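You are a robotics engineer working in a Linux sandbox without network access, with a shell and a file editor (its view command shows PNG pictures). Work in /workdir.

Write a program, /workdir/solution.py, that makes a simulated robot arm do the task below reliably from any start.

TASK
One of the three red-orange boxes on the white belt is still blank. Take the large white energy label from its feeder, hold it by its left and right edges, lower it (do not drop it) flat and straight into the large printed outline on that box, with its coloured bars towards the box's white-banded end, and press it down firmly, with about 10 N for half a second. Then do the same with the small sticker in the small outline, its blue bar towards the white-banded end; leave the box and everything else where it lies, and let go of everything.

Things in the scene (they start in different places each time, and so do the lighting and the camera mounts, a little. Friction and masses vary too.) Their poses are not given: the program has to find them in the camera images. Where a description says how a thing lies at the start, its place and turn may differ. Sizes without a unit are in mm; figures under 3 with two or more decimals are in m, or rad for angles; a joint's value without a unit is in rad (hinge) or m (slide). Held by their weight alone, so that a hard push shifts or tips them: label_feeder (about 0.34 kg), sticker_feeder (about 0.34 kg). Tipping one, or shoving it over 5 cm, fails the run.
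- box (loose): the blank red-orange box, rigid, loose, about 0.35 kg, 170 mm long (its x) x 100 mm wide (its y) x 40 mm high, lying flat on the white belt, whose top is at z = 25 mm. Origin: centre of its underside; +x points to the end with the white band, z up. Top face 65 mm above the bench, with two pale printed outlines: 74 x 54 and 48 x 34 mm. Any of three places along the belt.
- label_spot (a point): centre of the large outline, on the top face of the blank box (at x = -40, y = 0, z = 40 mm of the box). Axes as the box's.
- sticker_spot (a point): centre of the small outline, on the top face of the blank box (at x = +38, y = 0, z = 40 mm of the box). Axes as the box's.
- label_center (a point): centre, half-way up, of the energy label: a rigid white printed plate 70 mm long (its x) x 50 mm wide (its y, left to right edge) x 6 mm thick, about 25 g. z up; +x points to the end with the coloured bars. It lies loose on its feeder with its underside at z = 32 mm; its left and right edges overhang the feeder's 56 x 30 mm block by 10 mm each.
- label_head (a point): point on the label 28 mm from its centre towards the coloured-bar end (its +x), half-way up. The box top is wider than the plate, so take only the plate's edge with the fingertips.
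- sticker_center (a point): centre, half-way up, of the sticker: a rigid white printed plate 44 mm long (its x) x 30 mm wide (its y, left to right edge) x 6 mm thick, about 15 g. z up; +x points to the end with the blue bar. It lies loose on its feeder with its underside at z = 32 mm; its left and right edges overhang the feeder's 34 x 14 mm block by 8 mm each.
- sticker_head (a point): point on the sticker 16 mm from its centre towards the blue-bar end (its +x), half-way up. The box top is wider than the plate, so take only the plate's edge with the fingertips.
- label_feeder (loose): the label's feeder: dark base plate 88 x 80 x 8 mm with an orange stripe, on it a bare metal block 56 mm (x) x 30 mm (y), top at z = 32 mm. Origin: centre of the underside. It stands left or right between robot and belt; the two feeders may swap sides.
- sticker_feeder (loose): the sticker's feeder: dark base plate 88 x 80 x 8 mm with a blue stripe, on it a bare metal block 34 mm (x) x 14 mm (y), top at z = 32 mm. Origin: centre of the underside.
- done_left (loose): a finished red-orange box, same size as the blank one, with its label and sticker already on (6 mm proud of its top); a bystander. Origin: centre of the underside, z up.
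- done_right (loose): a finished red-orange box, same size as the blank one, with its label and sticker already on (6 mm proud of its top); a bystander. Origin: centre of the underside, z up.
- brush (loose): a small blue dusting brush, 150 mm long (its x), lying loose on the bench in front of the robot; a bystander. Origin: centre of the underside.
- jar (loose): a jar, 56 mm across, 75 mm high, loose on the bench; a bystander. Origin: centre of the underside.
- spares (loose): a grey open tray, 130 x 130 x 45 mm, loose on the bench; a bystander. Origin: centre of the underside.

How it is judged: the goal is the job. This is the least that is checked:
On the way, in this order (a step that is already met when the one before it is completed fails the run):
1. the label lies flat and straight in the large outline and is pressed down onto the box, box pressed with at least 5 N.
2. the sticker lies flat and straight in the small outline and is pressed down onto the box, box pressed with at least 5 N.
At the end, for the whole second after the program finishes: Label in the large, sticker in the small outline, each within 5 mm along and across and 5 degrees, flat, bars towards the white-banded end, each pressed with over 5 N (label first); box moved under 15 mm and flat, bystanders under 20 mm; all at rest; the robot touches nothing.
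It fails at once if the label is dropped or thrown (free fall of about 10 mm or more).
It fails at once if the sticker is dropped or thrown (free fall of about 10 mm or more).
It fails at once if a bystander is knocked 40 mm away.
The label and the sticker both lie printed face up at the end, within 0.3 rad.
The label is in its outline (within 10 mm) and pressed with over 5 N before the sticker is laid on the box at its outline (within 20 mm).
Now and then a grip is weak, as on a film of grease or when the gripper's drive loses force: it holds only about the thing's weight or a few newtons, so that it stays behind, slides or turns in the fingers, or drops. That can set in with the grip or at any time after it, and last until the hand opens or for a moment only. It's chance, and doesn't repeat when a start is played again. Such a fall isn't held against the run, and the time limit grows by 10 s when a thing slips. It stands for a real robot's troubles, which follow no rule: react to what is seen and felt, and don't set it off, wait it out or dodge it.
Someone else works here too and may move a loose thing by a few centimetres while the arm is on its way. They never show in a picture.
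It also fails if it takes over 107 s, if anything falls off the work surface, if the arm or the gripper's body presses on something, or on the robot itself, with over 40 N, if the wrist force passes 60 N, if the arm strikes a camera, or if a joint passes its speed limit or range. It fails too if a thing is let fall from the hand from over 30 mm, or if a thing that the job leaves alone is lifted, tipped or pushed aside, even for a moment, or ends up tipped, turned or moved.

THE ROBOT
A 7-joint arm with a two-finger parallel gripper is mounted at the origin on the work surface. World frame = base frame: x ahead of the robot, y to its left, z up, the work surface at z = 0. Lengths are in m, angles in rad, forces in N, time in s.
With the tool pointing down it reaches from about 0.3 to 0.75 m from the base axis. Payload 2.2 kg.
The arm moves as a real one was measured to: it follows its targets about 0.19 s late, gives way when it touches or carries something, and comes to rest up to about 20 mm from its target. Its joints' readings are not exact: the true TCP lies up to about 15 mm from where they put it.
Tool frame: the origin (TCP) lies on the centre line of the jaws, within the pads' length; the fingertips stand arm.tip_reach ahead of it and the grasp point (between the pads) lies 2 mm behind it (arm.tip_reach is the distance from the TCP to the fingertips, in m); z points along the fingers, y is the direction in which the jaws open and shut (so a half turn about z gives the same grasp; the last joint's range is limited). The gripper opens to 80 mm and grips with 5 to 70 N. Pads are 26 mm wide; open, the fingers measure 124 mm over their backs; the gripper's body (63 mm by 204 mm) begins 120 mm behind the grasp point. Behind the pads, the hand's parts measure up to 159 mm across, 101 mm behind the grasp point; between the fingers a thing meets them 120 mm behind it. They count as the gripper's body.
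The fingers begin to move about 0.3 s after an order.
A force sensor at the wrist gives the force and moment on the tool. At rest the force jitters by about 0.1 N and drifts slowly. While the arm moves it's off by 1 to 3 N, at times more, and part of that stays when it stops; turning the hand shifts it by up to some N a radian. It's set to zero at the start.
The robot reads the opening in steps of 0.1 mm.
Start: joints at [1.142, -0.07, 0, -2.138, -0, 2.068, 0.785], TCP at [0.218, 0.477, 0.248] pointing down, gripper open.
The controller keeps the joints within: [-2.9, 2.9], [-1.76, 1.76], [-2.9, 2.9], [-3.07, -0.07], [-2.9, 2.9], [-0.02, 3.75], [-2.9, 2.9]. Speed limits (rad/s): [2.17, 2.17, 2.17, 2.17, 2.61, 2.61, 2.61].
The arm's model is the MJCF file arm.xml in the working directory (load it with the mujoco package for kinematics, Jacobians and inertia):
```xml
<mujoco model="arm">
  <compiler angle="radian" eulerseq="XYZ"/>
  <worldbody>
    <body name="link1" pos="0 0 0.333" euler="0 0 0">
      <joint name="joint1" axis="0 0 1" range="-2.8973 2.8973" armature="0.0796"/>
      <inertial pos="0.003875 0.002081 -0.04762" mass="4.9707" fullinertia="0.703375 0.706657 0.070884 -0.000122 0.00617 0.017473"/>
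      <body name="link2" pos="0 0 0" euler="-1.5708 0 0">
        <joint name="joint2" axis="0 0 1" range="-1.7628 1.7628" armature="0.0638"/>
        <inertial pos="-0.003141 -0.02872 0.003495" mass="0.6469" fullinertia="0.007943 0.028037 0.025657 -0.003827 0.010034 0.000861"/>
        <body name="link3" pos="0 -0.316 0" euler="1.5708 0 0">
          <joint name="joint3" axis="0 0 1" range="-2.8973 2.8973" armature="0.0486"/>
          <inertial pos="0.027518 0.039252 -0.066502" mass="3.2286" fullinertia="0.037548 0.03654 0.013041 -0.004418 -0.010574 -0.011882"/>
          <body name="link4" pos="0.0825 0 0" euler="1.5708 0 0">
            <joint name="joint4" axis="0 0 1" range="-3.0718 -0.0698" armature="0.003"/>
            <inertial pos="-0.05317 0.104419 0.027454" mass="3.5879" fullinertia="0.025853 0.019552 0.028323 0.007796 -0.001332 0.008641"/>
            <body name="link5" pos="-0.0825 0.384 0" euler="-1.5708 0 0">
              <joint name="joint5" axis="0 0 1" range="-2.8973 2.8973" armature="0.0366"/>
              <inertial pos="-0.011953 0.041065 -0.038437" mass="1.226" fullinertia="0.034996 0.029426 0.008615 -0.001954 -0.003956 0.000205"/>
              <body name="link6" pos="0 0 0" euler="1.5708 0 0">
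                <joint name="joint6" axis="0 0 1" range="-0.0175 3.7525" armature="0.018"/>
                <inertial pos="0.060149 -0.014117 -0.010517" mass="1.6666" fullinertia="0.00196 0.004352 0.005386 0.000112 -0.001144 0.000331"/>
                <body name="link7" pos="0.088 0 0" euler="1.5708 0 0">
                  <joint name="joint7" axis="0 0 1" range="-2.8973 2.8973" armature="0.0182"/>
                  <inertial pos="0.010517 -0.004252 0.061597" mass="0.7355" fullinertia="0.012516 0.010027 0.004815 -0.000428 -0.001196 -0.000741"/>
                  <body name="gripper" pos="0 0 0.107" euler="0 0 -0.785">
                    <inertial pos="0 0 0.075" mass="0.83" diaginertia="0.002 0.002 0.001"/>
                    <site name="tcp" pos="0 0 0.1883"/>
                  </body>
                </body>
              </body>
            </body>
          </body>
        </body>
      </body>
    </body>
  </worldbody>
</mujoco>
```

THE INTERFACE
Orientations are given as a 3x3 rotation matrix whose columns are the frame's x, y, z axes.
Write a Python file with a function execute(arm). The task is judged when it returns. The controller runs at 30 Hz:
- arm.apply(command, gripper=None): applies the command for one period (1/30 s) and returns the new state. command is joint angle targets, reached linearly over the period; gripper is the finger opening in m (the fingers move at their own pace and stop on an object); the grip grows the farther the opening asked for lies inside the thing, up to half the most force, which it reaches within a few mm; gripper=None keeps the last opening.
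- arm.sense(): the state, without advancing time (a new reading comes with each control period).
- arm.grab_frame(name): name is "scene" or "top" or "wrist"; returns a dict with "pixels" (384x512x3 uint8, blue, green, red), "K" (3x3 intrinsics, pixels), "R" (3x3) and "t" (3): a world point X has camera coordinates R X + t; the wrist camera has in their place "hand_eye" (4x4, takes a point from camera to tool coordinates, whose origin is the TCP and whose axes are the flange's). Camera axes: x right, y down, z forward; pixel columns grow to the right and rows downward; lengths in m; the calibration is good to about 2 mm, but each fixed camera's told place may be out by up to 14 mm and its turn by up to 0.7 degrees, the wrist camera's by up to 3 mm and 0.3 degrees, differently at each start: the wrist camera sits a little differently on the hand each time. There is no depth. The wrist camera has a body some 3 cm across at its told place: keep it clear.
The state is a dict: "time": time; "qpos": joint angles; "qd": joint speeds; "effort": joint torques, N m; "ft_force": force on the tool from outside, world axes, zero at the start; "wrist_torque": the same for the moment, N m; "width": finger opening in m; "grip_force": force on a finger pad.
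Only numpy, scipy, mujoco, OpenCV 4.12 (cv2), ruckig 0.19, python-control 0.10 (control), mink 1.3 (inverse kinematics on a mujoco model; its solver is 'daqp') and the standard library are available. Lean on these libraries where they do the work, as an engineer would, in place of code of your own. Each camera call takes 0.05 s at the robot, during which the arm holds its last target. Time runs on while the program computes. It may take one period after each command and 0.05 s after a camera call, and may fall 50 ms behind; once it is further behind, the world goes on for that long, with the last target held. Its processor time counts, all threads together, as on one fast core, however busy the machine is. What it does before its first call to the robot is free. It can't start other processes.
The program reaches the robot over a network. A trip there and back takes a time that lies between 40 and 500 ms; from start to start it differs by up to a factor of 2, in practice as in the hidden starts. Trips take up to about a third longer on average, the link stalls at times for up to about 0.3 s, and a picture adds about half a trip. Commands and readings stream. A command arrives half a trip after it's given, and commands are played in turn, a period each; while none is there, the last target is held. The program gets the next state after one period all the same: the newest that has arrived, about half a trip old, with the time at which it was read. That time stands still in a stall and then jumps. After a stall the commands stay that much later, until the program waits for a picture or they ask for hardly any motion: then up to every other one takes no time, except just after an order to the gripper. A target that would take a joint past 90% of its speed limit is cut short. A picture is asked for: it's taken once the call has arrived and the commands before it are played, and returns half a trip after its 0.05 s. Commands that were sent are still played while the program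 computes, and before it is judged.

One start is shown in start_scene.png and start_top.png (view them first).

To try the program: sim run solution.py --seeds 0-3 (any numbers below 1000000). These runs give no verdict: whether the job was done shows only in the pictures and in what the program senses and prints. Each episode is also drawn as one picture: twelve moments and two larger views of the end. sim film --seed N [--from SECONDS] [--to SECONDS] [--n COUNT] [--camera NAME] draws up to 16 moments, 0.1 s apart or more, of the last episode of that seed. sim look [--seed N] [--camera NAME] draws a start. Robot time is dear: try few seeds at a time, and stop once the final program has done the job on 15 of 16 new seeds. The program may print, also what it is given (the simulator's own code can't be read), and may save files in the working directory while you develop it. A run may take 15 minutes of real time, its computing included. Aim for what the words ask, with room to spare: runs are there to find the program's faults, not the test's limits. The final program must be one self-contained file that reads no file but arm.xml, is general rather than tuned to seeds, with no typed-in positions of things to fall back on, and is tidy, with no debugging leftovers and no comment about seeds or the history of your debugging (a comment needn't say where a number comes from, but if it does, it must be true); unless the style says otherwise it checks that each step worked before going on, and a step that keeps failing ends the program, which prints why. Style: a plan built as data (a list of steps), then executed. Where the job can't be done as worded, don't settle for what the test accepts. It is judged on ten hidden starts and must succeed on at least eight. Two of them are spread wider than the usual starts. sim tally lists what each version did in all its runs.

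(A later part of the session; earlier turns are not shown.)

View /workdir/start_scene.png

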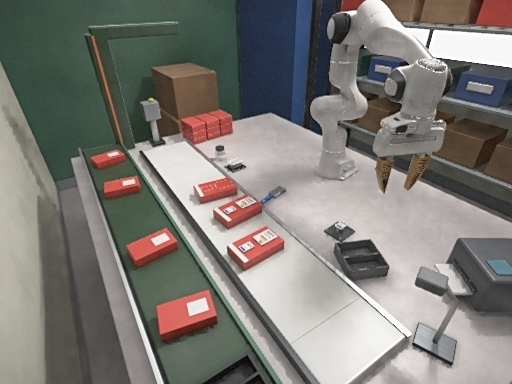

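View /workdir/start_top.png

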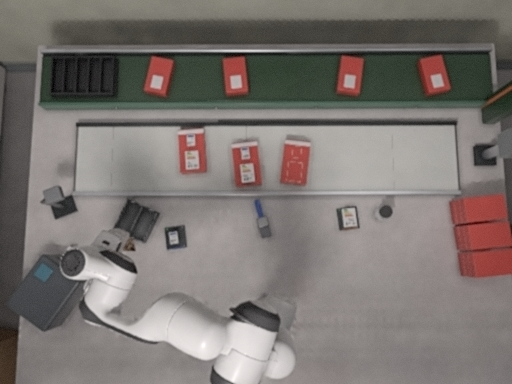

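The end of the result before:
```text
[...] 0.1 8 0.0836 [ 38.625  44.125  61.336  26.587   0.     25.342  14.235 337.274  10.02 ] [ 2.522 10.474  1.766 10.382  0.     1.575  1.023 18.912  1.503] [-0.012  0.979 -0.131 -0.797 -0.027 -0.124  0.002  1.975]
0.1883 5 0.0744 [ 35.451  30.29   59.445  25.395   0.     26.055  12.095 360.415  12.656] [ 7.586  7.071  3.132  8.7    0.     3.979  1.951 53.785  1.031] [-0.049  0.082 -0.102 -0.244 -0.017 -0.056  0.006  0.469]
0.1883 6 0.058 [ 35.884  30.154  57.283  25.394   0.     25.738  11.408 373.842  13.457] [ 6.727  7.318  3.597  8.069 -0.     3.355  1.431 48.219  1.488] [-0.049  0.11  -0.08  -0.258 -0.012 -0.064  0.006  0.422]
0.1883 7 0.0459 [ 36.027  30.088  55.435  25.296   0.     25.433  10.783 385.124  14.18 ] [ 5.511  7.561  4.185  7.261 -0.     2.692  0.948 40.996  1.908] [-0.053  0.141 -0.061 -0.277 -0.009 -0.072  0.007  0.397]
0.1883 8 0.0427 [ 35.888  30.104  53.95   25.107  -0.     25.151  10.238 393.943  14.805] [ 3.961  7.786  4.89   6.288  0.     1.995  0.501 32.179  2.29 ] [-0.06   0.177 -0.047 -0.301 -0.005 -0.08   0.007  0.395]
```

```bash
cd /workdir; cat > rect.py <<'E'
import pickle,numpy as np,cv2,matplotlib; matplotlib.use('Agg'); import matplotlib.pyplot as P
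from scipy.optimize import least_squares
L,F=pickle.load(open('d/p0.pkl','rb'))
def cam(f):
    T=np.eye(4);T[:3,:3]=f['Rt'];T[:3,3]=f['p'];return f['K']@np.linalg.inv(T@f['hand_eye'])[:3]
def H(f,x):
    c,s=np.cos(x[3]),np.sin(x[3]);return cam(f)@np.array([[c,-s,x[0]],[s,c,x[1]],[0,0,x[2]],[0,0,1]])
fig,ax=P.subplots(3,1,figsize=(14,26))
z=lambda p,o=0:(np.array(p)-[o,0]+.5)/3.5-.5+[150,80]
for a,(i,px,ob,ex) in zip(ax,[(4,z([(358,233),(553,115),(693,376),(508,482)]),[(35,25),(35,-25),(-35,-25),(-35,25)],(40,30)),
  (7,np.array([(50,118),(91,109),(109,167),(70,176)]),[(22,15),(22,-15),(-22,-15),(-22,15)],(28,20)),
  (6,np.array([(221,121),(336,95.5),(355,266),(262,286)]),[(85,50),(85,-50),(-85,-50),(-85,50)],(95,60))]):
    f=F[i];ob=np.c_[np.array(ob)/1e3,np.ones(4)]
    def r(x):
        p=ob@H(f,x).T;return (p[:,:2]/p[:,2:]-px).ravel()
    s=least_squares(r,[*f['p'][:2],.04,0]);print(s.x,s.fun.round(1))
    A=np.array([[1e-4,0,-ex[0]/1e3],[0,-1e-4,ex[1]/1e3],[0,0,1]])
    I=cv2.warpPerspective(f['pixels'],H(f,s.x)@A,(ex[0]*20,ex[1]*20),flags=cv2.INTER_CUBIC|cv2.WARP_INVERSE_MAP)
    a.imshow(I[...,::-1],extent=(-ex[0],ex[0],-ex[1],ex[1]));st=2 if ex[0]<50 else 5;a.set_xticks(range(-ex[0],ex[0],st));a.set_yticks(range(-ex[1],ex[1],st));a.grid(alpha=.25)
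P.tight_layout();P.savefig('d/p.png',dpi=75)
E
python rect.py; for s in 7 8 9 10 11 12 13 14 15 16 17 18; do sim look --seed $s --camera top >/dev/null; done; ls pics
```

View /workdir/d/p.png

```text
[0.35579214 0.26987756 0.04384571 0.56573381] [ 0.1  0.2 -0.1 -0.3 -0.1  0.3  0.1 -0.2]
[ 0.65750339 -0.01757538  0.08094429  0.15215578] [ 0.2 -1.2 -1.3  0.4 -0.2  1.6  1.3 -0.8]
[ 0.59766301 -0.18442445  0.06763657  0.18950786] [ 0.9 -0.3 -1.4  0.1  1.5  1.1 -0.9 -0.9]
film_2_0.png
look_1.png
look_10.png
look_11.png
look_12.png
look_13.png
look_14.png
look_15.png
look_16.png
look_17.png
look_18.png
look_19.png
look_2.png
look_3.png
look_4.png
look_5.png
look_6.png
look_7.png
look_8.png
look_9.png
```

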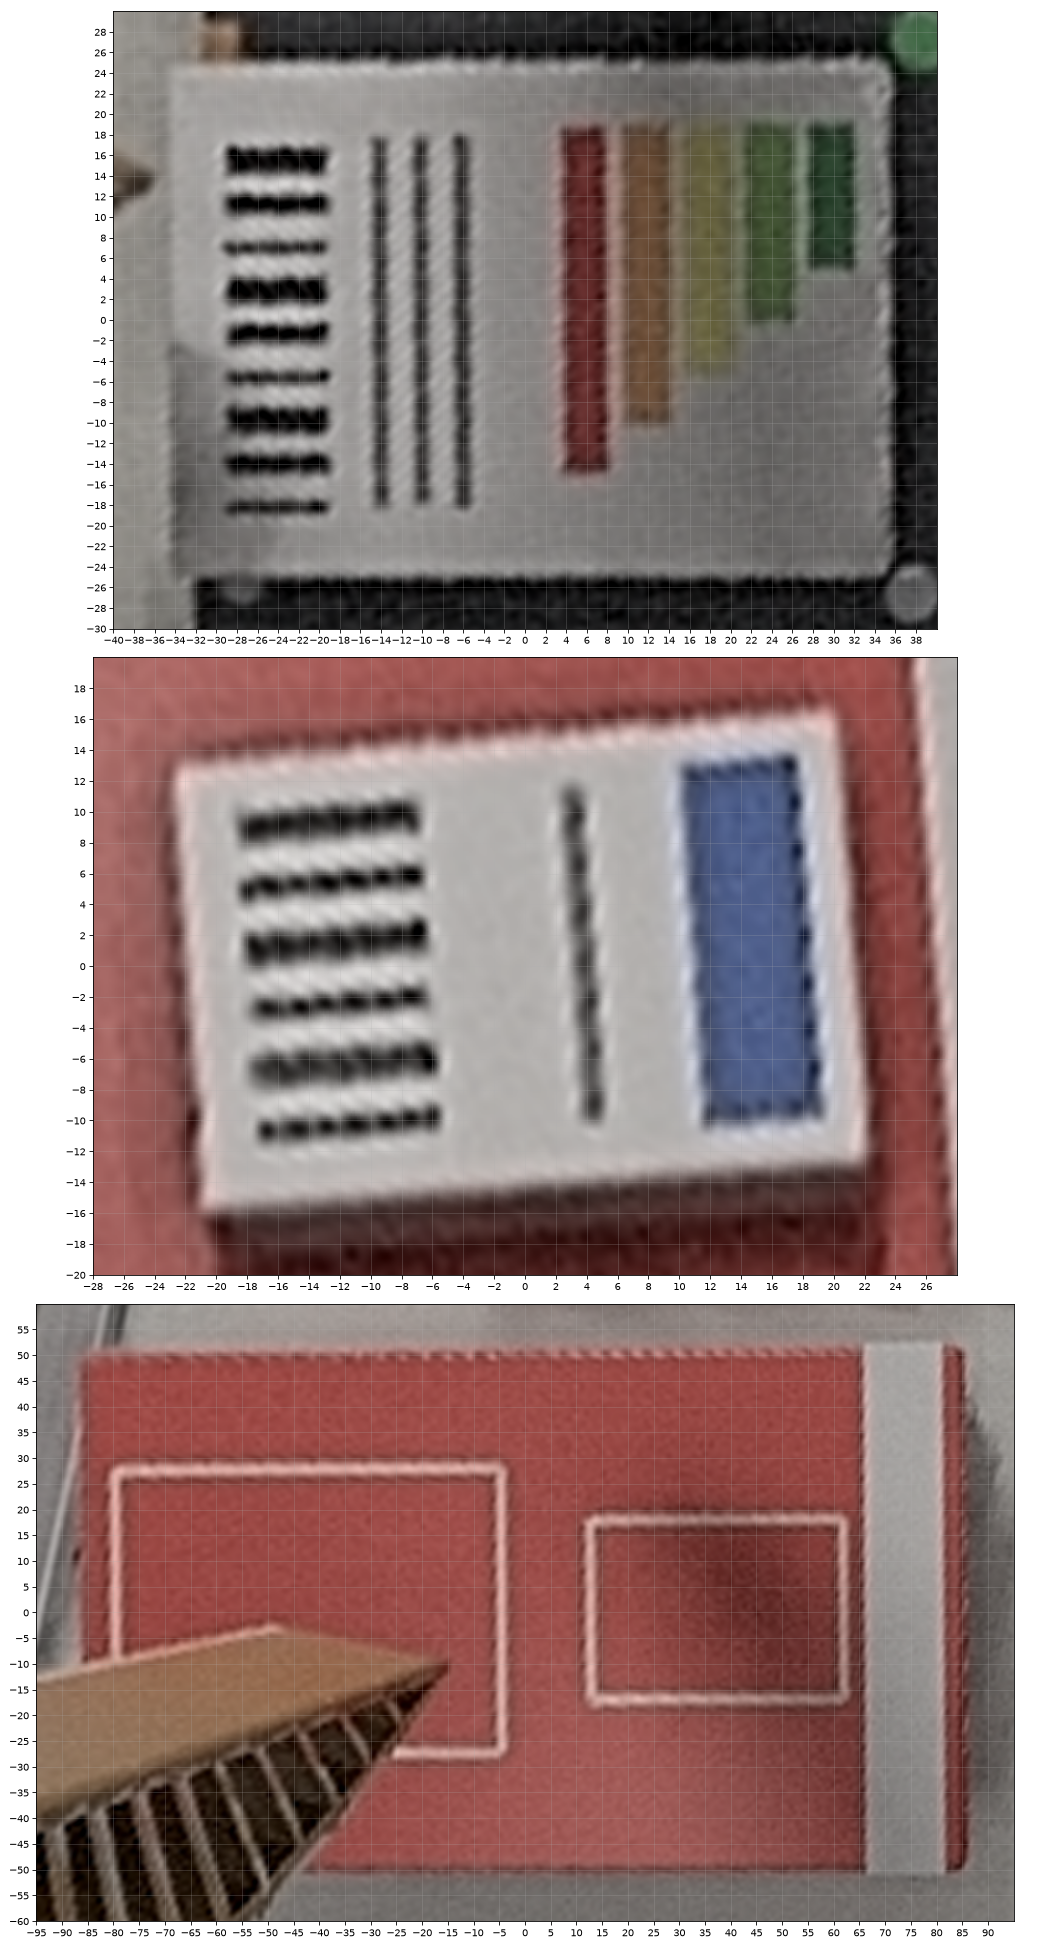

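```bash
cd /workdir; mkdir -p src; cat > src/a_head.py <<'E'
"""Put the energy label and the sticker on the blank box and press them down.

The top camera gives rough places; the wrist camera measures the plates and the box by their
print. The job is a list of steps (build_plan) that run_plan executes. Every step checks its
result and, if that is bad, names the step to go back to.

Poses are 4x4 matrices with z up. The hand's origin lies midway between the fingertips, a plate's
or a box's in the centre of its top face. Units are m, rad, N and s; prints are drawn in mm.
"""
from collections import Counter, deque
from dataclasses import dataclass
from typing import Callable

import cv2
import mink
import mujoco
import numpy as np
from ruckig import InputParameter, Ruckig, Synchronization, Trajectory
from scipy.optimize import least_squares
from scipy.spatial.transform import Rotation

cv2.setNumThreads(1)

DT = 1 / 30
MM = 1e-3
OPEN = 0.08
THICKNESS = 0.006
PLATE_ON_FEEDER_Z = 0.038
BOX_TOP_Z = 0.065


class StepFailed(Exception):
    """A step's check failed; `resume` is the action to go back to (None: the same one)."""

    def __init__(self, why, resume=None):
        super().__init__(why)
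        self.resume = resume


# ---------------------------------------------------------------------------------- geometry

def pose(x=0.0, y=0.0, z=0.0, yaw=0.0, tilt_x=0.0, tilt_y=0.0):
    """The pose turned by `yaw` about z, then tilted about the world's x and y."""
    result = np.eye(4)
    result[:3, :3] = Rotation.from_euler("zxy", [yaw, tilt_x, tilt_y]).as_matrix()
    result[:3, 3] = x, y, z
    return result


def coordinates(frame):
    """The six arguments of pose() that give `frame`."""
    return np.r_[frame[:3, 3], Rotation.from_matrix(frame[:3, :3]).as_euler("zxy")]


def inverse(matrix):
    return np.linalg.inv(matrix)


def tilt(frame):
    return np.arccos(np.clip(frame[2, 2], -1, 1))


def mismatch(a, b):
    """Distance and turn between two poses, in the plane of the first."""
    x, y, _, yaw = coordinates(inverse(a) @ b)[:4]
    return np.hypot(x, y), abs(yaw)


def wrap(angle):
    return (angle + np.pi) % (2 * np.pi) - np.pi


def project(matrix, points):
    """Send points through a homography or a camera matrix."""
    mapped = np.c_[points, np.ones(len(points))] @ matrix.T
    return mapped[:, :2] / mapped[:, 2:]


E
cat > src/b_robot.py <<'E'
# ------------------------------------------------------------------------------------ motion

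class Robot:
    """Cartesian moves, good to about a millimetre, on a soft arm with dry friction.

    The arm's servo acts as springs and dampers in the joints and at the flange. Shifting its
    target by stiffness^-1 * torque therefore adds that torque, which serves to cancel lag,
    friction and sag, and to push.
    """

    JOINT_STIFFNESS = np.diag([40.0, 30, 50, 25, 35, 25, 10])
    JOINT_DAMPING = np.diag([4.0, 6, 5, 5, 3, 2, 1])
    FLANGE_STIFFNESS = np.diag([400.0] * 3 + [15.0] * 3)
    FLANGE_DAMPING = np.diag([37.0] * 3 + [2.0] * 3)
    FRICTION = np.array([0.8, 0.95, 0.8, 0.8, 0.5, 0.6, 0.45])
    FULL_FRICTION_SPEED = 0.01
    FULL_FRICTION_ERROR = np.array([3, 3, 5, 4, 6, 6, 8]) * 1e-3
    SAG_GAIN = 1.5
    LAG = 8                 # periods from a command to the reading that shows it
    WRIST_RANGE = 2.75

    def __init__(self, arm):
        self.model = mujoco.MjModel.from_xml_path("arm.xml")
        self.data = mujoco.MjData(self.model)
        self.arm = arm
        self.tcp_to_hand = pose(z=arm.tip_reach) @ np.diag([1.0, -1, -1, 1])
        self.state = arm.sense()
        start = self.state["qpos"].copy()
        self.ik = mink.Configuration(self.model, start)
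        self.reach = mink.FrameTask("tcp", "site", 1.0, 1.0)
        self.elbow_up = mink.PostureTask(self.model, np.array([0, 0, 0.05, 0, 0, 0, 0]))
        self.elbow_up.set_target(start)
        self.target = coordinates(self.hand())
        self.opening = OPEN
        self.push = 0.0
        self.sag = np.array([0, -1.8, 0, 0.7, 0, 0, 0])
        self.path = deque([start] * 2 * self.LAG, maxlen=2 * self.LAG)
        self.forces = deque([0.0], maxlen=8)
        self.force_zero = 0.0

    def hand(self):
        """The hand's pose according to the joints."""
        self.data.qpos[:] = self.state["qpos"]
        mujoco.mj_kinematics(self.model, self.data)
        tcp = np.eye(4)
        tcp[:3, :3] = self.data.site("tcp").xmat.reshape(3, 3)
        tcp[:3, 3] = self.data.site("tcp").xpos
        return tcp @ self.tcp_to_hand

    def tare(self):
        self.force_zero = np.mean(self.forces)

    def load(self):
        """Upward force on the hand since the last tare."""
        return np.mean(list(self.forces)[-3:]) - self.force_zero

    def _joint_reference(self):
        tcp = pose(*self.target) @ inverse(self.tcp_to_hand)
        self.reach.set_target(mink.SE3.from_matrix(tcp))
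        for _ in range(2):
            change = mink.solve_ik(self.ik, [self.reach, self.elbow_up], 1.0, "daqp", 1e-6)
            self.ik.integrate_inplace(change, 1.0)
        return self.ik.q.copy()

    def tick(self):
        """One control period towards self.target, pushing down with self.push."""
        reference = self._joint_reference()
        self.path.append(reference)
        speeds = np.diff(self.path, axis=0) / DT
        error = self.path[-1 - self.LAG] - self.state["qpos"]

        self.data.qpos[:] = reference
        mujoco.mj_forward(self.model, self.data)
        flange, tip, inertial = np.zeros((6, 7)), np.zeros((3, 7)), np.zeros(7)
        mujoco.mj_jacBody(self.model, self.data, flange[:3], flange[3:],
                          self.model.body("gripper").id)
        mujoco.mj_jacSite(self.model, self.data, tip, None, self.model.site("tcp").id)
        mujoco.mj_mulM(self.model, self.data, inertial, (speeds[-1] - speeds[-2]) / DT)
        stiffness = self.JOINT_STIFFNESS + flange.T @ self.FLANGE_STIFFNESS @ flange
        damping = self.JOINT_DAMPING + flange.T @ self.FLANGE_DAMPING @ flange

        torque = inertial + damping @ speeds[-1] + self.sag - self.push * tip[2]
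        if not self.push:
            heading = speeds[-1] / self.FULL_FRICTION_SPEED
            heading += np.clip(error / self.FULL_FRICTION_ERROR, -1, 1)
            torque += self.FRICTION * np.clip(heading, -1, 1)
            if np.abs(speeds[-self.LAG - 3:]).max() < 0.15:
                self.sag += self.SAG_GAIN * DT * np.clip(stiffness @ error, -1, 1)
        command = reference + np.linalg.solve(stiffness, torque)
        low, high = self.model.jnt_range.T
        self.state = self.arm.apply(np.clip(command, low + 0.03, high - 0.03), self.opening)
        self.forces.append(self.state["ft_force"][2])

    def wait(self, seconds):
        for _ in range(round(seconds / DT)):
            self.tick()

    @staticmethod
    def wrist_angle(goal):
        """The last joint's angle with the hand at `goal`."""
        x, y, _, yaw = coordinates(goal)[:4]
        return wrap(np.arctan2(y, x) + np.pi / 4 - yaw)

    def move(self, goal, speed=0.4, until=None):
        """Move along a straight line. Returns True if `until()` ended the move early."""
        end = coordinates(goal)
        wrist = np.clip(self.wrist_angle(goal), -self.WRIST_RANGE, self.WRIST_RANGE)
        end[3] = np.arctan2(end[1], end[0]) + np.pi / 4 - wrist
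        request, trajectory = InputParameter(6), Trajectory(6)
        request.current_position, request.target_position = list(self.target), list(end)
        request.max_velocity = [speed] * 3 + [0.9, 0.4, 0.4]
        request.max_acceleration = [0.7] * 3 + [2.5, 1.5, 1.5]
        request.max_jerk = [2.5] * 3 + [10.0] * 3
        request.synchronization = Synchronization.Phase
        Ruckig(6).calculate(request, trajectory)
        for time in np.arange(DT, trajectory.duration + DT, DT):
            self.target = np.array(trajectory.at_time(min(time, trajectory.duration))[0])
            self.tick()
            if until and until():
                return True
        return False

    def settle(self, tolerance=1 * MM, patience=2.0):
        """Wait until the hand rests within `tolerance` of its target, or patience runs out."""
        self.wait(self.LAG * DT)
        calm = 0
        for _ in range(round(patience / DT)):
            self.tick()
            offset = np.linalg.norm(self.hand()[:3, 3] - self.target[:3])
            still = np.abs(self.state["qd"]).max() < 0.015
            calm = calm + 1 if still and offset < tolerance else 0
            if calm == 3:
                break

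E
cat > fake.py <<'E'
import numpy as np,mujoco,sys
exec(open('src/a_head.py').read()+open('src/b_robot.py').read())
class Fake:
    tip_reach=.017
    def __init__(s,seed):
        r=np.random.default_rng(seed);s.r=r
        s.m=m=mujoco.MjModel.from_xml_path('arm.xml');m.opt.timestep=1/600;m.opt.gravity[:]=0;m.opt.noslip_iterations=5
        m.dof_frictionloss[:]=np.array([.95,1.15,1.1,.93,.7,.73,.53])*r.uniform(.8,1.25,7);s.d=mujoco.MjData(m);s.d.qpos[:]=[1.142,-.07,0,-2.138,0,2.068,.785]
        s.b=np.array([-.3,-2,.2,.75,0,0,0])+r.normal(0,1,7)*[.2,.5,.2,.3,.1,.1,.05];s.u=s.d.qpos.copy();s.lag=r.integers(4,11);s.Q=[s.u]*s.lag
    def sense(s): return dict(time=s.d.time,qpos=s.d.qpos.copy(),qd=s.d.qvel.copy(),ft_force=np.zeros(3))
    def apply(s,c,g):
        s.Q.append(c);n=s.Q.pop(0);J=np.zeros((6,7));R=Robot
        for k in range(20):
            u=s.u+(n-s.u)*(k+1)/20;mujoco.mj_step1(s.m,s.d);mujoco.mj_jacBody(s.m,s.d,J[:3],J[3:],8)
            s.d.qfrc_applied[:]=(R.JOINT_STIFFNESS+J.T@R.FLANGE_STIFFNESS@J)@(u-s.d.qpos)-(R.JOINT_DAMPING+J.T@R.FLANGE_DAMPING@J)@s.d.qvel-s.b+s.d.qfrc_bias
            mujoco.mj_step2(s.m,s.d)
        s.u=n;return s.sense()
def trial(seed):
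    a=Fake(seed);r=Robot(a);o=[]
    for P in [(.35,.3,.5),(.6,-.15,.1),(.38,-.33,-.5)]:
        for g,v in [(pose(P[0]-.04,P[1],.12,0),.4),(pose(P[0],P[1],.06,P[2]),.4),(pose(P[0]+.002,P[1]-.002,.058,P[2]),.05),(pose(P[0]+.002,P[1]-.002,.035,P[2]),.02)]:
            r.move(g,v);lat=np.linalg.norm((r.hand()-g)[:2,3]);t=a.d.time;r.settle();t=a.d.time-t;e=[]
            for _ in range(20): r.tick();e.append(np.linalg.norm((r.hand()-g)[:3,3]))
            o.append((t,max(e)*1e3,lat*1e3))
    return np.array(o).reshape(3,4,3)
np.set_printoptions(precision=2,suppress=True,linewidth=200)
E0=Robot.FULL_FRICTION_ERROR.copy();F0=Robot.FRICTION.copy()
for fs in (.8,1):
 for es in (1,2,4):
  for ki in (.7,1.5):
    Robot.FULL_FRICTION_ERROR=E0*es;Robot.SAG_GAIN=ki;Robot.FRICTION=F0*fs
    o=np.vstack([trial(s) for s in range(6)]);print(fs,es,ki,'t',o[...,0].mean(0),'e',o[...,1].mean(0),o[...,1].max(0),'lat',o[:,3,2].mean().round(2),o[:,3,2].max().round(2))
E
time python fake.py
```

```text
0.8 1 0.7 t [1.85 1.78 0.97 1.97] e [1.06 1.14 0.9  1.4 ] [2.04 2.35 1.44 2.26] lat 1.17 1.78
0.8 1 1.5 t [1.46 1.96 1.32 1.92] e [0.86 1.04 0.86 1.33] [1.43 1.5  1.71 2.59] lat 0.94 2.13
0.8 2 0.7 t [2.02 1.9  1.66 1.92] e [1.35 1.62 1.13 1.46] [2.69 3.61 1.58 2.6 ] lat 1.25 2.32
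0.8 2 1.5 t [1.7  1.94 1.71 2.05] e [0.98 1.06 1.34 1.36] [1.89 1.61 2.73 2.97] lat 1.52 3.58
0.8 4 0.7 t [2.18 2.13 1.66 2.09] e [1.73 2.16 1.33 1.53] [3.5  4.54 2.27 2.6 ] lat 1.45 2.52
0.8 4 1.5 t [1.81 2.08 2.02 2.08] e [0.96 1.04 1.73 1.32] [1.71 1.97 3.29 2.26] lat 2.01 5.05
1 1 0.7 t [1.58 1.8  1.12 1.93] e [1.   1.14 0.9  1.14] [1.73 2.16 1.18 1.65] lat 1.03 1.89
1 1 1.5 t [1.44 1.36 1.25 1.87] e [0.98 0.86 0.89 1.18] [1.59 1.68 1.48 2.28] lat 0.94 2.36
1 2 0.7 t [1.93 2.12 1.51 2.12] e [1.33 1.47 1.06 1.52] [2.57 3.26 1.55 2.69] lat 1.39 2.63
1 2 1.5 t [1.76 1.79 1.71 2.23] e [1.07 1.01 1.18 1.29] [1.64 1.8  2.33 2.11] lat 1.59 3.2
1 4 0.7 t [2.01 2.06 1.57 2.19] e [1.63 1.82 1.09 1.66] [2.84 4.06 2.21 2.92] lat 1.58 3.13
1 4 1.5 t [1.87 1.94 2.19 2.03] e [1.19 1.25 1.44 1.36] [2.03 1.84 2.33 2.2 ] lat 1.71 2.95

real	1m36.864s
user	1m36.571s
sys	0m0.242s
```

```bash
cd /workdir; python - <<'E'
s=open('src/b_robot.py').read()
s=s.replace("""                self.sag += self.SAG_GAIN * DT * np.clip(stiffness @ error, -1, 1)
""","""                pull = np.clip(stiffness @ error, -1, 1)
                self.sag += self.SAG_GAIN * DT * pull
                torque += self.ERROR_GAIN * pull
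""").replace("    SAG_GAIN = 1.5\n","    ERROR_GAIN = 0.3\n    SAG_GAIN = 1.5\n")
open('src/b_robot.py','w').write(s)
s=open('fake.py').read().split('for fs in')[0]+'''
import itertools,multiprocessing as mp
def go(p):
    fs,es,ki,kp=p
    Robot.FULL_FRICTION_ERROR=E0*es;Robot.SAG_GAIN=ki;Robot.FRICTION=F0*fs;Robot.ERROR_GAIN=kp
    o=np.vstack([trial(s) for s in range(6)]);return (p,'t',o[...,0].mean(0),'e',o[...,1].mean(0),o[...,1].max(0),'lat',o[:,3,2].mean().round(2),o[:,3,2].max().round(2))
for r in mp.Pool(4).map(go,list(itertools.product((1,1.18),(.6,1.2),(1.5,2.5),(0,.3,.6)))): print(*r)
'''
open('fake.py','w').write(s)
E
OMP_NUM_THREADS=1 python fake.py
```

```text
(1, 0.6, 1.5, 0) t [1.11 1.08 0.82 1.51] e [0.84 0.74 0.74 0.93] [1.29 1.31 1.03 1.61] lat 0.78 1.47
(1, 0.6, 1.5, 0.3) t [0.89 0.96 0.99 1.14] e [0.77 0.75 0.85 0.83] [1.06 1.06 1.4  1.06] lat 0.63 1.33
(1, 0.6, 1.5, 0.6) t [0.73 0.79 0.66 0.8 ] e [0.66 0.71 0.88 0.77] [1.03 0.99 1.42 0.98] lat 0.64 1.15
(1, 0.6, 2.5, 0) t [1.57 1.23 0.84 1.46] e [1.04 0.91 0.9  1.41] [1.95 2.1  1.22 3.29] lat 0.88 2.53
(1, 0.6, 2.5, 0.3) t [1.3  1.1  0.86 1.24] e [0.79 0.85 0.9  0.92] [1.42 1.29 1.55 2.26] lat 0.66 1.24
(1, 0.6, 2.5, 0.6) t [1.22 0.91 0.77 1.06] e [0.79 0.86 0.85 0.73] [1.13 1.7  1.69 1.47] lat 0.81 1.52
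(1, 1.2, 1.5, 0) t [1.57 1.46 1.38 1.91] e [0.98 0.86 0.93 1.14] [1.63 1.23 1.66 1.94] lat 1.09 3.67
(1, 1.2, 1.5, 0.3) t [1.36 1.32 1.3  1.63] e [0.93 0.86 0.93 0.96] [1.38 1.56 1.85 1.41] lat 0.88 1.46
(1, 1.2, 1.5, 0.6) t [1.07 1.02 1.31 1.35] e [0.77 0.86 0.95 0.92] [1.09 1.54 1.76 1.25] lat 0.8 1.34
(1, 1.2, 2.5, 0) t [1.71 1.46 1.38 1.5 ] e [1.11 1.1  1.   1.13] [1.83 2.99 2.11 2.55] lat 1.08 3.69
(1, 1.2, 2.5, 0.3) t [1.28 1.18 1.12 1.45] e [0.94 0.78 0.88 0.96] [1.79 0.96 1.72 1.84] lat 0.92 2.1
(1, 1.2, 2.5, 0.6) t [1.26 1.16 1.02 1.1 ] e [0.88 0.8  0.91 0.61] [1.38 1.88 1.93 1.  ] lat 0.56 1.25
(1.18, 0.6, 1.5, 0) t [0.97 0.92 0.82 1.15] e [0.98 1.01 0.86 0.88] [2.44 2.45 1.55 1.38] lat 0.66 1.7
(1.18, 0.6, 1.5, 0.3) t [1.08 0.98 1.01 1.03] e [0.87 1.19 0.98 0.83] [1.6  2.79 1.64 1.43] lat 0.54 1.35
(1.18, 0.6, 1.5, 0.6) t [1.19 1.08 1.21 0.96] e [1.29 1.51 1.43 1.26] [2.96 2.88 2.9  2.62] lat 0.55 2.37
(1.18, 0.6, 2.5, 0) t [1.23 1.25 0.97 1.31] e [1.08 1.08 1.03 1.06] [2.86 1.73 2.41 2.49] lat 0.48 0.97
(1.18, 0.6, 2.5, 0.3) t [1.29 1.31 0.87 1.17] e [1.07 1.41 1.07 1.2 ] [2.19 2.77 2.07 1.92] lat 0.62 1.79
(1.18, 0.6, 2.5, 0.6) t [1.28 1.29 1.26 1.37] e [1.36 1.52 1.82 1.77] [3.36 3.53 3.94 4.26] lat 0.78 3.04
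(1.18, 1.2, 1.5, 0) t [1.49 1.39 1.26 1.56] e [0.99 0.93 0.87 0.99] [1.58 1.96 1.52 1.47] lat 0.97 4.17
(1.18, 1.2, 1.5, 0.3) t [1.38 1.21 1.34 1.27] e [0.87 1.   0.93 0.84] [1.24 2.75 1.73 1.07] lat 0.7 1.65
(1.18, 1.2, 1.5, 0.6) t [1.05 1.36 1.2  1.2 ] e [0.82 1.25 1.15 0.82] [1.34 2.89 2.78 1.17] lat 0.54 1.27
(1.18, 1.2, 2.5, 0) t [1.27 1.4  1.01 1.49] e [1.03 0.81 0.87 1.18] [2.78 1.36 1.48 2.05] lat 0.95 2.1
(1.18, 1.2, 2.5, 0.3) t [1.29 1.34 1.36 1.49] e [0.92 0.95 0.86 0.98] [1.81 1.94 1.55 1.79] lat 0.71 1.49
(1.18, 1.2, 2.5, 0.6) t [1.13 1.4  1.16 1.18] e [1.32 1.51 1.22 1.24] [3.52 3.69 2.97 3.17] lat 0.74 2.07
```

```bash
cd /workdir; sed -i 's/ERROR_GAIN = 0.3/ERROR_GAIN = 0.5/; s/np.array(\[3, 3, 5, 4, 6, 6, 8\])/np.array([2, 2, 3, 2.5, 4, 4, 5])/' src/b_robot.py
cat > src/c_vision.py <<'E'

# ------------------------------------------------------------------------------------ vision

WHITE, BLACK, GREY = (200, 200, 200), (35, 35, 35), (160, 160, 160)
RED, PALE, BLUE = (65, 68, 170), (175, 180, 215), (155, 100, 85)


def patch(x, y, length, width, colour):
    return x - length / 2, x + length / 2, y - width / 2, y + width / 2, colour


def outline(x, length, width):
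    return [patch(x, 0, length + 2, width + 2, PALE), patch(x, 0, length - 2, width - 2, RED)]


def log_colour(pixels):
    return np.log(pixels + 40)


def log_grey(pixels):
    return log_colour(cv2.cvtColor(pixels, cv2.COLOR_BGR2GRAY))


def paleness(pixels):
    """Low on red and 1 on white or grey, in light as in shadow."""
    return np.minimum((pixels[..., 1] + 5) / (pixels[..., 2] + 5), 1)


def grid(size, step):
    """A centred raster over `size` mm: its matrix from cells to metres, and its shape."""
    shape = tuple(int(side / step) for side in size)
    x, y = (1 - np.array(shape)) / 2 * step * MM
    return np.array([[step * MM, 0, x], [0, step * MM, y], [0, 0, 1]]), shape


def blur(image, sigma):
    return cv2.GaussianBlur(image, (0, 0), sigma)


def resample(image, homography, shape, border=cv2.BORDER_REPLICATE):
    return cv2.warpPerspective(image, homography, shape, borderMode=border,
                               flags=cv2.INTER_LINEAR | cv2.WARP_INVERSE_MAP)


class Pattern:
    """What a flat thing looks like from above: coloured patches on a ground."""

    CELL = 0.2

    def __init__(self, size, ground, patches, search_on, search_step, fit_on=None, fit_step=None):
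        self.size = size
        self.search_on, self.search_step = search_on, search_step
        self.fit_on, self.fit_step = fit_on, fit_step
        self.cells, shape = grid(size, self.CELL)
        x, y = ((np.arange(n) - (n - 1) / 2) * self.CELL for n in shape)
        drawing = np.full((shape[1], shape[0], 3), ground, np.float32)
        for x0, x1, y0, y1, colour in patches:
            along = np.clip(np.minimum(x - x0, x1 - x) / self.CELL + 0.5, 0, 1)
            across = np.clip(np.minimum(y - y0, y1 - y) / self.CELL + 0.5, 0, 1)
            drawing += np.outer(across, along)[..., None] * (colour - drawing)
        self.drawings = {step: blur(drawing, 0.5 * step / self.CELL)
                         for step in (search_step, fit_step) if step}

    def picture(self, step):
        cells, shape = grid(self.size, step)
        return resample(self.drawings[step], inverse(self.cells) @ cells, shape)


@dataclass(frozen=True)
class Plate:
    name: str
    length: float
    width: float
    spot: float             # x of its outline on the box
    face: Pattern

    def on_feeder(self):
        body = patch(0, 0, self.length / MM, self.width / MM, GREY)
        return Pattern((114, 108), GREY, [patch(0, 0, 88, 80, BLACK), body], log_grey, 3)

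    def corners(self):
        return np.array([[x * self.length / 2, y * self.width / 2, z]
                         for x in (-1, 1) for y in (-1, 1) for z in (0, -THICKNESS)])


BAR_COLOURS = [(65, 115, 65), (80, 140, 105), (85, 165, 165), (70, 110, 160), (55, 55, 135)]
LABEL = Plate("label", 0.070, 0.050, -0.040, Pattern(
    (68, 46), WHITE,
    [patch(30 - 6 * k, 12 - 2.5 * k, 4.6, 14 + 5 * k, c) for k, c in enumerate(BAR_COLOURS)]
    + [patch(x, 0, 1.2, 36, BLACK) for x in (-6, -10, -14)]
    + [patch(-24, 4.2 * k - 18, 10, 1.2 + 0.7 * (k % 3), BLACK) for k in range(9)],
    log_colour, 2, log_grey, 0.7))
STICKER = Plate("sticker", 0.044, 0.030, 0.038, Pattern(
    (42, 27), WHITE,
    [patch(15, 0, 8, 24, BLUE), patch(4, 0, 1.2, 22, BLACK)]
    + [patch(-12, 4 * k - 10, 12, 1.4 + 0.8 * (k % 2), BLACK) for k in range(6)],
    log_colour, 1.5, log_grey, 0.5))
BOX = Pattern(
    (180, 110), WHITE,
    [patch(0, 0, 170, 100, RED), patch(73.5, 0, 15, 100, WHITE)]
    + outline(-40, 74, 54) + outline(38, 48, 34),
    paleness, 3, paleness, 1.2)


class View:
    """A picture with its camera matrix, and the pixels that are not hidden."""

    def __init__(self, frame, hand=None, opening=None):
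        self.pixels = frame["pixels"].astype(np.float32)
        self.visible = np.ones(self.pixels.shape[:2], np.float32)
        self.hand = hand
        self.camera = frame["K"] @ np.c_[frame["R"], frame["t"]]
        if hand is not None:
            for side in (-1, 1):
                self.hide(hand, [[x, side * (opening / 2 + y), z] for x in (-0.013, 0.013)
                                 for y, z in ((0, 0), (0.003, 0), (0, 0.11), (0.04, 0.11))])

    def hide(self, frame, corners):
        """Ignore the pixels of a convex body."""
        hull = cv2.convexHull(np.int32(project(self.camera @ frame, corners).round()))
        cv2.fillConvexPoly(self.visible, hull, 0)
        cv2.polylines(self.visible, [hull], True, 0, 7)

    def _plane(self, frame):
        return self.camera @ frame[:, [0, 1, 3]]

    def search(self, pattern, centre, extent, turn=np.pi, count=1):
        """The best separate matches, as (score, pose), in the plane of `centre`.

        They lie within `extent` (along x and y) and `turn` of it.
        """
        step = pattern.search_step
        template = blur(pattern.search_on(pattern.picture(step)), 0.7)
        side = 2 * np.hypot(*extent) / MM + np.hypot(*pattern.size)
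        flat_cells, shape = grid((side, side), step)
        flat = resample(blur(self.pixels, 0.6), self._plane(centre) @ flat_cells, shape)
        flat = blur(pattern.search_on(flat), 0.7)
        apart = 0.8 * min(pattern.size)
        found = []
        for yaw in np.linspace(-turn, turn, 2 * round(turn / np.radians(10)) + 1):
            turned = pose(yaw=yaw)[:3, :3]
            span = 2 * np.abs(turned[:2, :2]) @ extent / MM + pattern.size
            cells, shape = grid(span, step)
            image = resample(flat, inverse(flat_cells) @ turned @ cells, shape)
            scores = cv2.matchTemplate(image, template, cv2.TM_CCOEFF_NORMED)
            middle = (np.array(template.shape[1::-1]) - 1) / 2
            bounds = np.array([[1, 1], [1, -1], [-1, -1], [-1, 1]]) * extent
            bounds = project(inverse(turned @ cells), bounds) - middle
            allowed = cv2.fillConvexPoly(np.zeros(scores.shape, np.uint8), np.int32(bounds), 1)
            for _ in range(count):
                _, score, _, peak = cv2.minMaxLoc(scores, allowed)
                x, y = project(turned @ cells, [peak + middle])[0]
                found.append((score, centre @ pose(x, y, 0, yaw)))
                cv2.circle(allowed, peak, round(apart / step), 0, -1)
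        best = []
        for score, frame in sorted(found, key=lambda match: -match[0]):
            if all(np.linalg.norm((frame - other)[:3, 3]) > apart * MM for _, other in best):
                best.append((score, frame))
        return best[:count]

    def fit(self, pattern, guess, free, blurs=(2.5, 0.8)):
        """Refine the coordinates `free` of a pose until the pattern matches the picture.

        Returns the correlation reached and the pose.
        """
        cells, shape = grid(pattern.size, pattern.fit_step)
        image = pattern.fit_on(self.pixels)
        template = pattern.fit_on(pattern.picture(pattern.fit_step))
        units = np.diag([MM] * 3 + [0.02] * 3)[free]
        for sigma in blurs:
            seen = resample(self.visible, self._plane(guess) @ cells, shape,
                            cv2.BORDER_CONSTANT) > 0.99
            if seen.mean() < 0.2:
                return 0.0, guess
            mask = seen.astype(np.float32)
            near, far = blur(mask, sigma)[seen], blur(mask, sigma + 4)[seen]

            def detail(picture):
                masked = picture * mask
                band = blur(masked, sigma)[seen] / near - blur(masked, sigma + 4)[seen] / far
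                return band / (band.std() + 1e-6)

            def residual(change):
                plane = self._plane(guess @ pose(*change @ units))
                return np.float64(detail(resample(image, plane @ cells, shape)) - wanted)

            def slopes(change):
                return np.transpose([residual(change + nudge) - residual(change - nudge)
                                     for nudge in 0.25 * np.eye(len(free))]) / 0.5

            wanted = detail(template)
            result = least_squares(residual, np.zeros(len(free)), slopes, x_scale=4.0,
                                   ftol=2e-3, max_nfev=12)
            guess = guess @ pose(*result.x @ units)
        return 1 - np.mean(result.fun ** 2) / 2, guess


IN_PLANE, LEVEL, ANY_WAY = [0, 1, 3], [0, 1, 2, 3], [0, 1, 2, 3, 4, 5]

E
cat > tv.py <<'E'
import pickle,time
exec(open('src/a_head.py').read()+open('src/c_vision.py').read())
np.set_printoptions(precision=1,suppress=True,linewidth=200)
L,F=pickle.load(open('d/p0.pkl','rb'))
S=lambda T:coordinates(T)*([1e3]*3+[57.3]*3)
def V(f):
    T=np.eye(4);T[:3,:3]=f['Rt'];T[:3,3]=f['p'];C=inverse(T@f['hand_eye'])
    return View(dict(f,R=C[:3,:3],t=C[:3,3]),T@pose(z=.017)@np.diag([1.,-1,-1,1]),f['w'])
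for ids,pat,z in (((2,3,4),LABEL.face,.038),((5,6,7),BOX,.065),((8,9,10),STICKER.face,.038),((2,),STICKER.face,.038),((8,),LABEL.face,.038)):
  for i in ids:
    v=V(F[i]);t=time.process_time();c=v.search(pat,pose(*v.hand[:2,3],z),(.07,.07),count=2);t1=time.process_time()
    s,T=v.fit(pat,c[0][1],LEVEL);t2=time.process_time();s2,T2=v.fit(pat,T,ANY_WAY,(.8,))
    print(i,[round(k[0],2) for k in c],'%.3f %.3f'%(s,s2),S(T),S(T2),'t %.2f %.2f'%(t1-t,t2-t1))
ims=[]
for k in [1,2,3,4,5,6]+list(range(8,20)):
    im=cv2.imread(f'pics/look_{k}.png');v=View(dict(F[0],pixels=im));t=time.process_time();o=[]
    for pat,c,e,col in ((BOX,pose(.62,0,.065),(.16,.5),(0,255,0)),(LABEL.on_feeder(),pose(.35,0,.02),(.2,.5),(0,255,255)),(STICKER.on_feeder(),pose(.35,0,.02),(.2,.5),(255,0,0))):
        r=v.search(pat,c,e,np.pi/2,3);o.append([round(a[0],2) for a in r]);cv2.circle(im,np.int32(project(v.camera,[r[0][1][:3,3]])[0]),12,col,2)
    print(k,o,round(time.process_time()-t,2));ims.append(im[100:290,90:440])
v=V(F[11]);ims+= [np.uint8(v.pixels*(.5+.5*v.visible[...,None]))[190:380,80:430] for v in (V(F[4]),V(F[12]))]
cv2.imwrite('d/m.png',np.vstack([np.hstack(ims[i:i+4]) for i in range(0,20,4)]))
E
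OMP_NUM_THREADS=1 python tv.py
```

View /workdir/d/m.png

```text
2 [0.78, 0.45] 0.956 0.956 [356.4 270.4  43.8  32.6   0.    0. ] [356.4 270.4  43.8  32.6   0.    0. ] t 0.12 0.03
3 [0.69, 0.45] 0.964 0.964 [356.  270.   43.8  32.6   0.    0. ] [356.1 270.1  44.7  32.6   0.5  -0.9] t 0.10 0.02
4 [0.67, 0.47] 0.962 0.963 [355.7 269.8  43.7  32.7   0.    0. ] [355.8 269.9  44.5  32.6   1.   -0.7] t 0.11 0.03
5 [0.87, 0.4] 0.964 0.967 [ 598.6 -183.8   72.2   11.1    0.     0. ] [ 598.6 -183.6   73.1   11.2   -1.2   -1. ] t 0.02 0.04
6 [0.84, 0.42] 0.973 0.977 [ 598.1 -183.7   71.9   11.1    0.     0. ] [ 598.1 -183.5   72.7   11.2   -1.2   -0.9] t 0.02 0.04
7 [0.82, 0.42] 0.977 0.980 [ 597.8 -183.6   71.8   11.1    0.     0. ] [ 597.8 -183.4   72.4   11.2   -1.    -0.6] t 0.02 0.05
8 [0.87, 0.46] 0.897 0.897 [ 338.9 -384.8   44.6   21.9    0.     0. ] [ 338.9 -384.8   44.5   22.    -0.9   -0.2] t 0.14 0.02
9 [0.67, 0.45] 0.928 0.929 [ 338.1 -384.7   43.6   21.8    0.     0. ] [ 338.1 -384.7   43.6   21.8    0.     0. ] t 0.14 0.02
10 [0.62, 0.52] 0.956 0.956 [ 338.2 -384.4   44.    22.     0.     0. ] [ 338.7 -384.3   44.8   21.9    0.8   -0.3] t 0.14 0.03
2 [0.53, 0.51] 0.278 0.300 [325.1 274.1  33.4 -53.2   0.    0. ] [326.2 274.6  38.  -55.6   9.1   4.5] t 0.14 0.03
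8 [0.5, 0.46] 0.048 0.049 [ 341.8 -356.6   44.5  177.1    0.     0. ] [ 341.4 -356.6   43.6  177.    -0.6    0.2] t 0.10 0.04
1 [[0.9, 0.7, 0.67], [0.78, 0.62, 0.61], [0.91, 0.66, 0.63]] 0.23
2 [[0.9, 0.72, 0.72], [0.82, 0.62, 0.54], [0.83, 0.61, 0.56]] 0.22
3 [[0.88, 0.68, 0.66], [0.71, 0.7, 0.67], [0.93, 0.67, 0.6]] 0.23
4 [[0.9, 0.65, 0.63], [0.77, 0.57, 0.48], [0.91, 0.59, 0.58]] 0.22
5 [[0.91, 0.68, 0.65], [0.74, 0.63, 0.62], [0.93, 0.65, 0.6]] 0.21
6 [[0.91, 0.66, 0.63], [0.77, 0.62, 0.48], [0.91, 0.6, 0.46]] 0.23
8 [[0.9, 0.73, 0.69], [0.71, 0.63, 0.42], [0.92, 0.6, 0.5]] 0.22
9 [[0.91, 0.71, 0.7], [0.83, 0.52, 0.5], [0.85, 0.55, 0.53]] 0.22
10 [[0.89, 0.7, 0.69], [0.63, 0.62, 0.62], [0.92, 0.59, 0.51]] 0.21
11 [[0.91, 0.72, 0.67], [0.92, 0.6, 0.58], [0.89, 0.66, 0.55]] 0.22
12 [[0.9, 0.67, 0.66], [0.79, 0.57, 0.38], [0.92, 0.61, 0.58]] 0.2
13 [[0.91, 0.69, 0.69], [0.77, 0.49, 0.45], [0.76, 0.51, 0.45]] 0.21
14 [[0.91, 0.73, 0.7], [0.81, 0.68, 0.51], [0.81, 0.64, 0.59]] 0.24
15 [[0.86, 0.73, 0.72], [0.71, 0.61, 0.58], [0.91, 0.59, 0.56]] 0.23
16 [[0.88, 0.71, 0.7], [0.73, 0.59, 0.57], [0.82, 0.68, 0.62]] 0.22
17 [[0.89, 0.61, 0.6], [0.86, 0.61, 0.57], [0.86, 0.67, 0.57]] 0.2
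18 [[0.89, 0.72, 0.68], [0.84, 0.64, 0.5], [0.83, 0.62, 0.54]] 0.22
19 [[0.89, 0.66, 0.65], [0.76, 0.57, 0.56], [0.91, 0.59, 0.54]] 0.25
```

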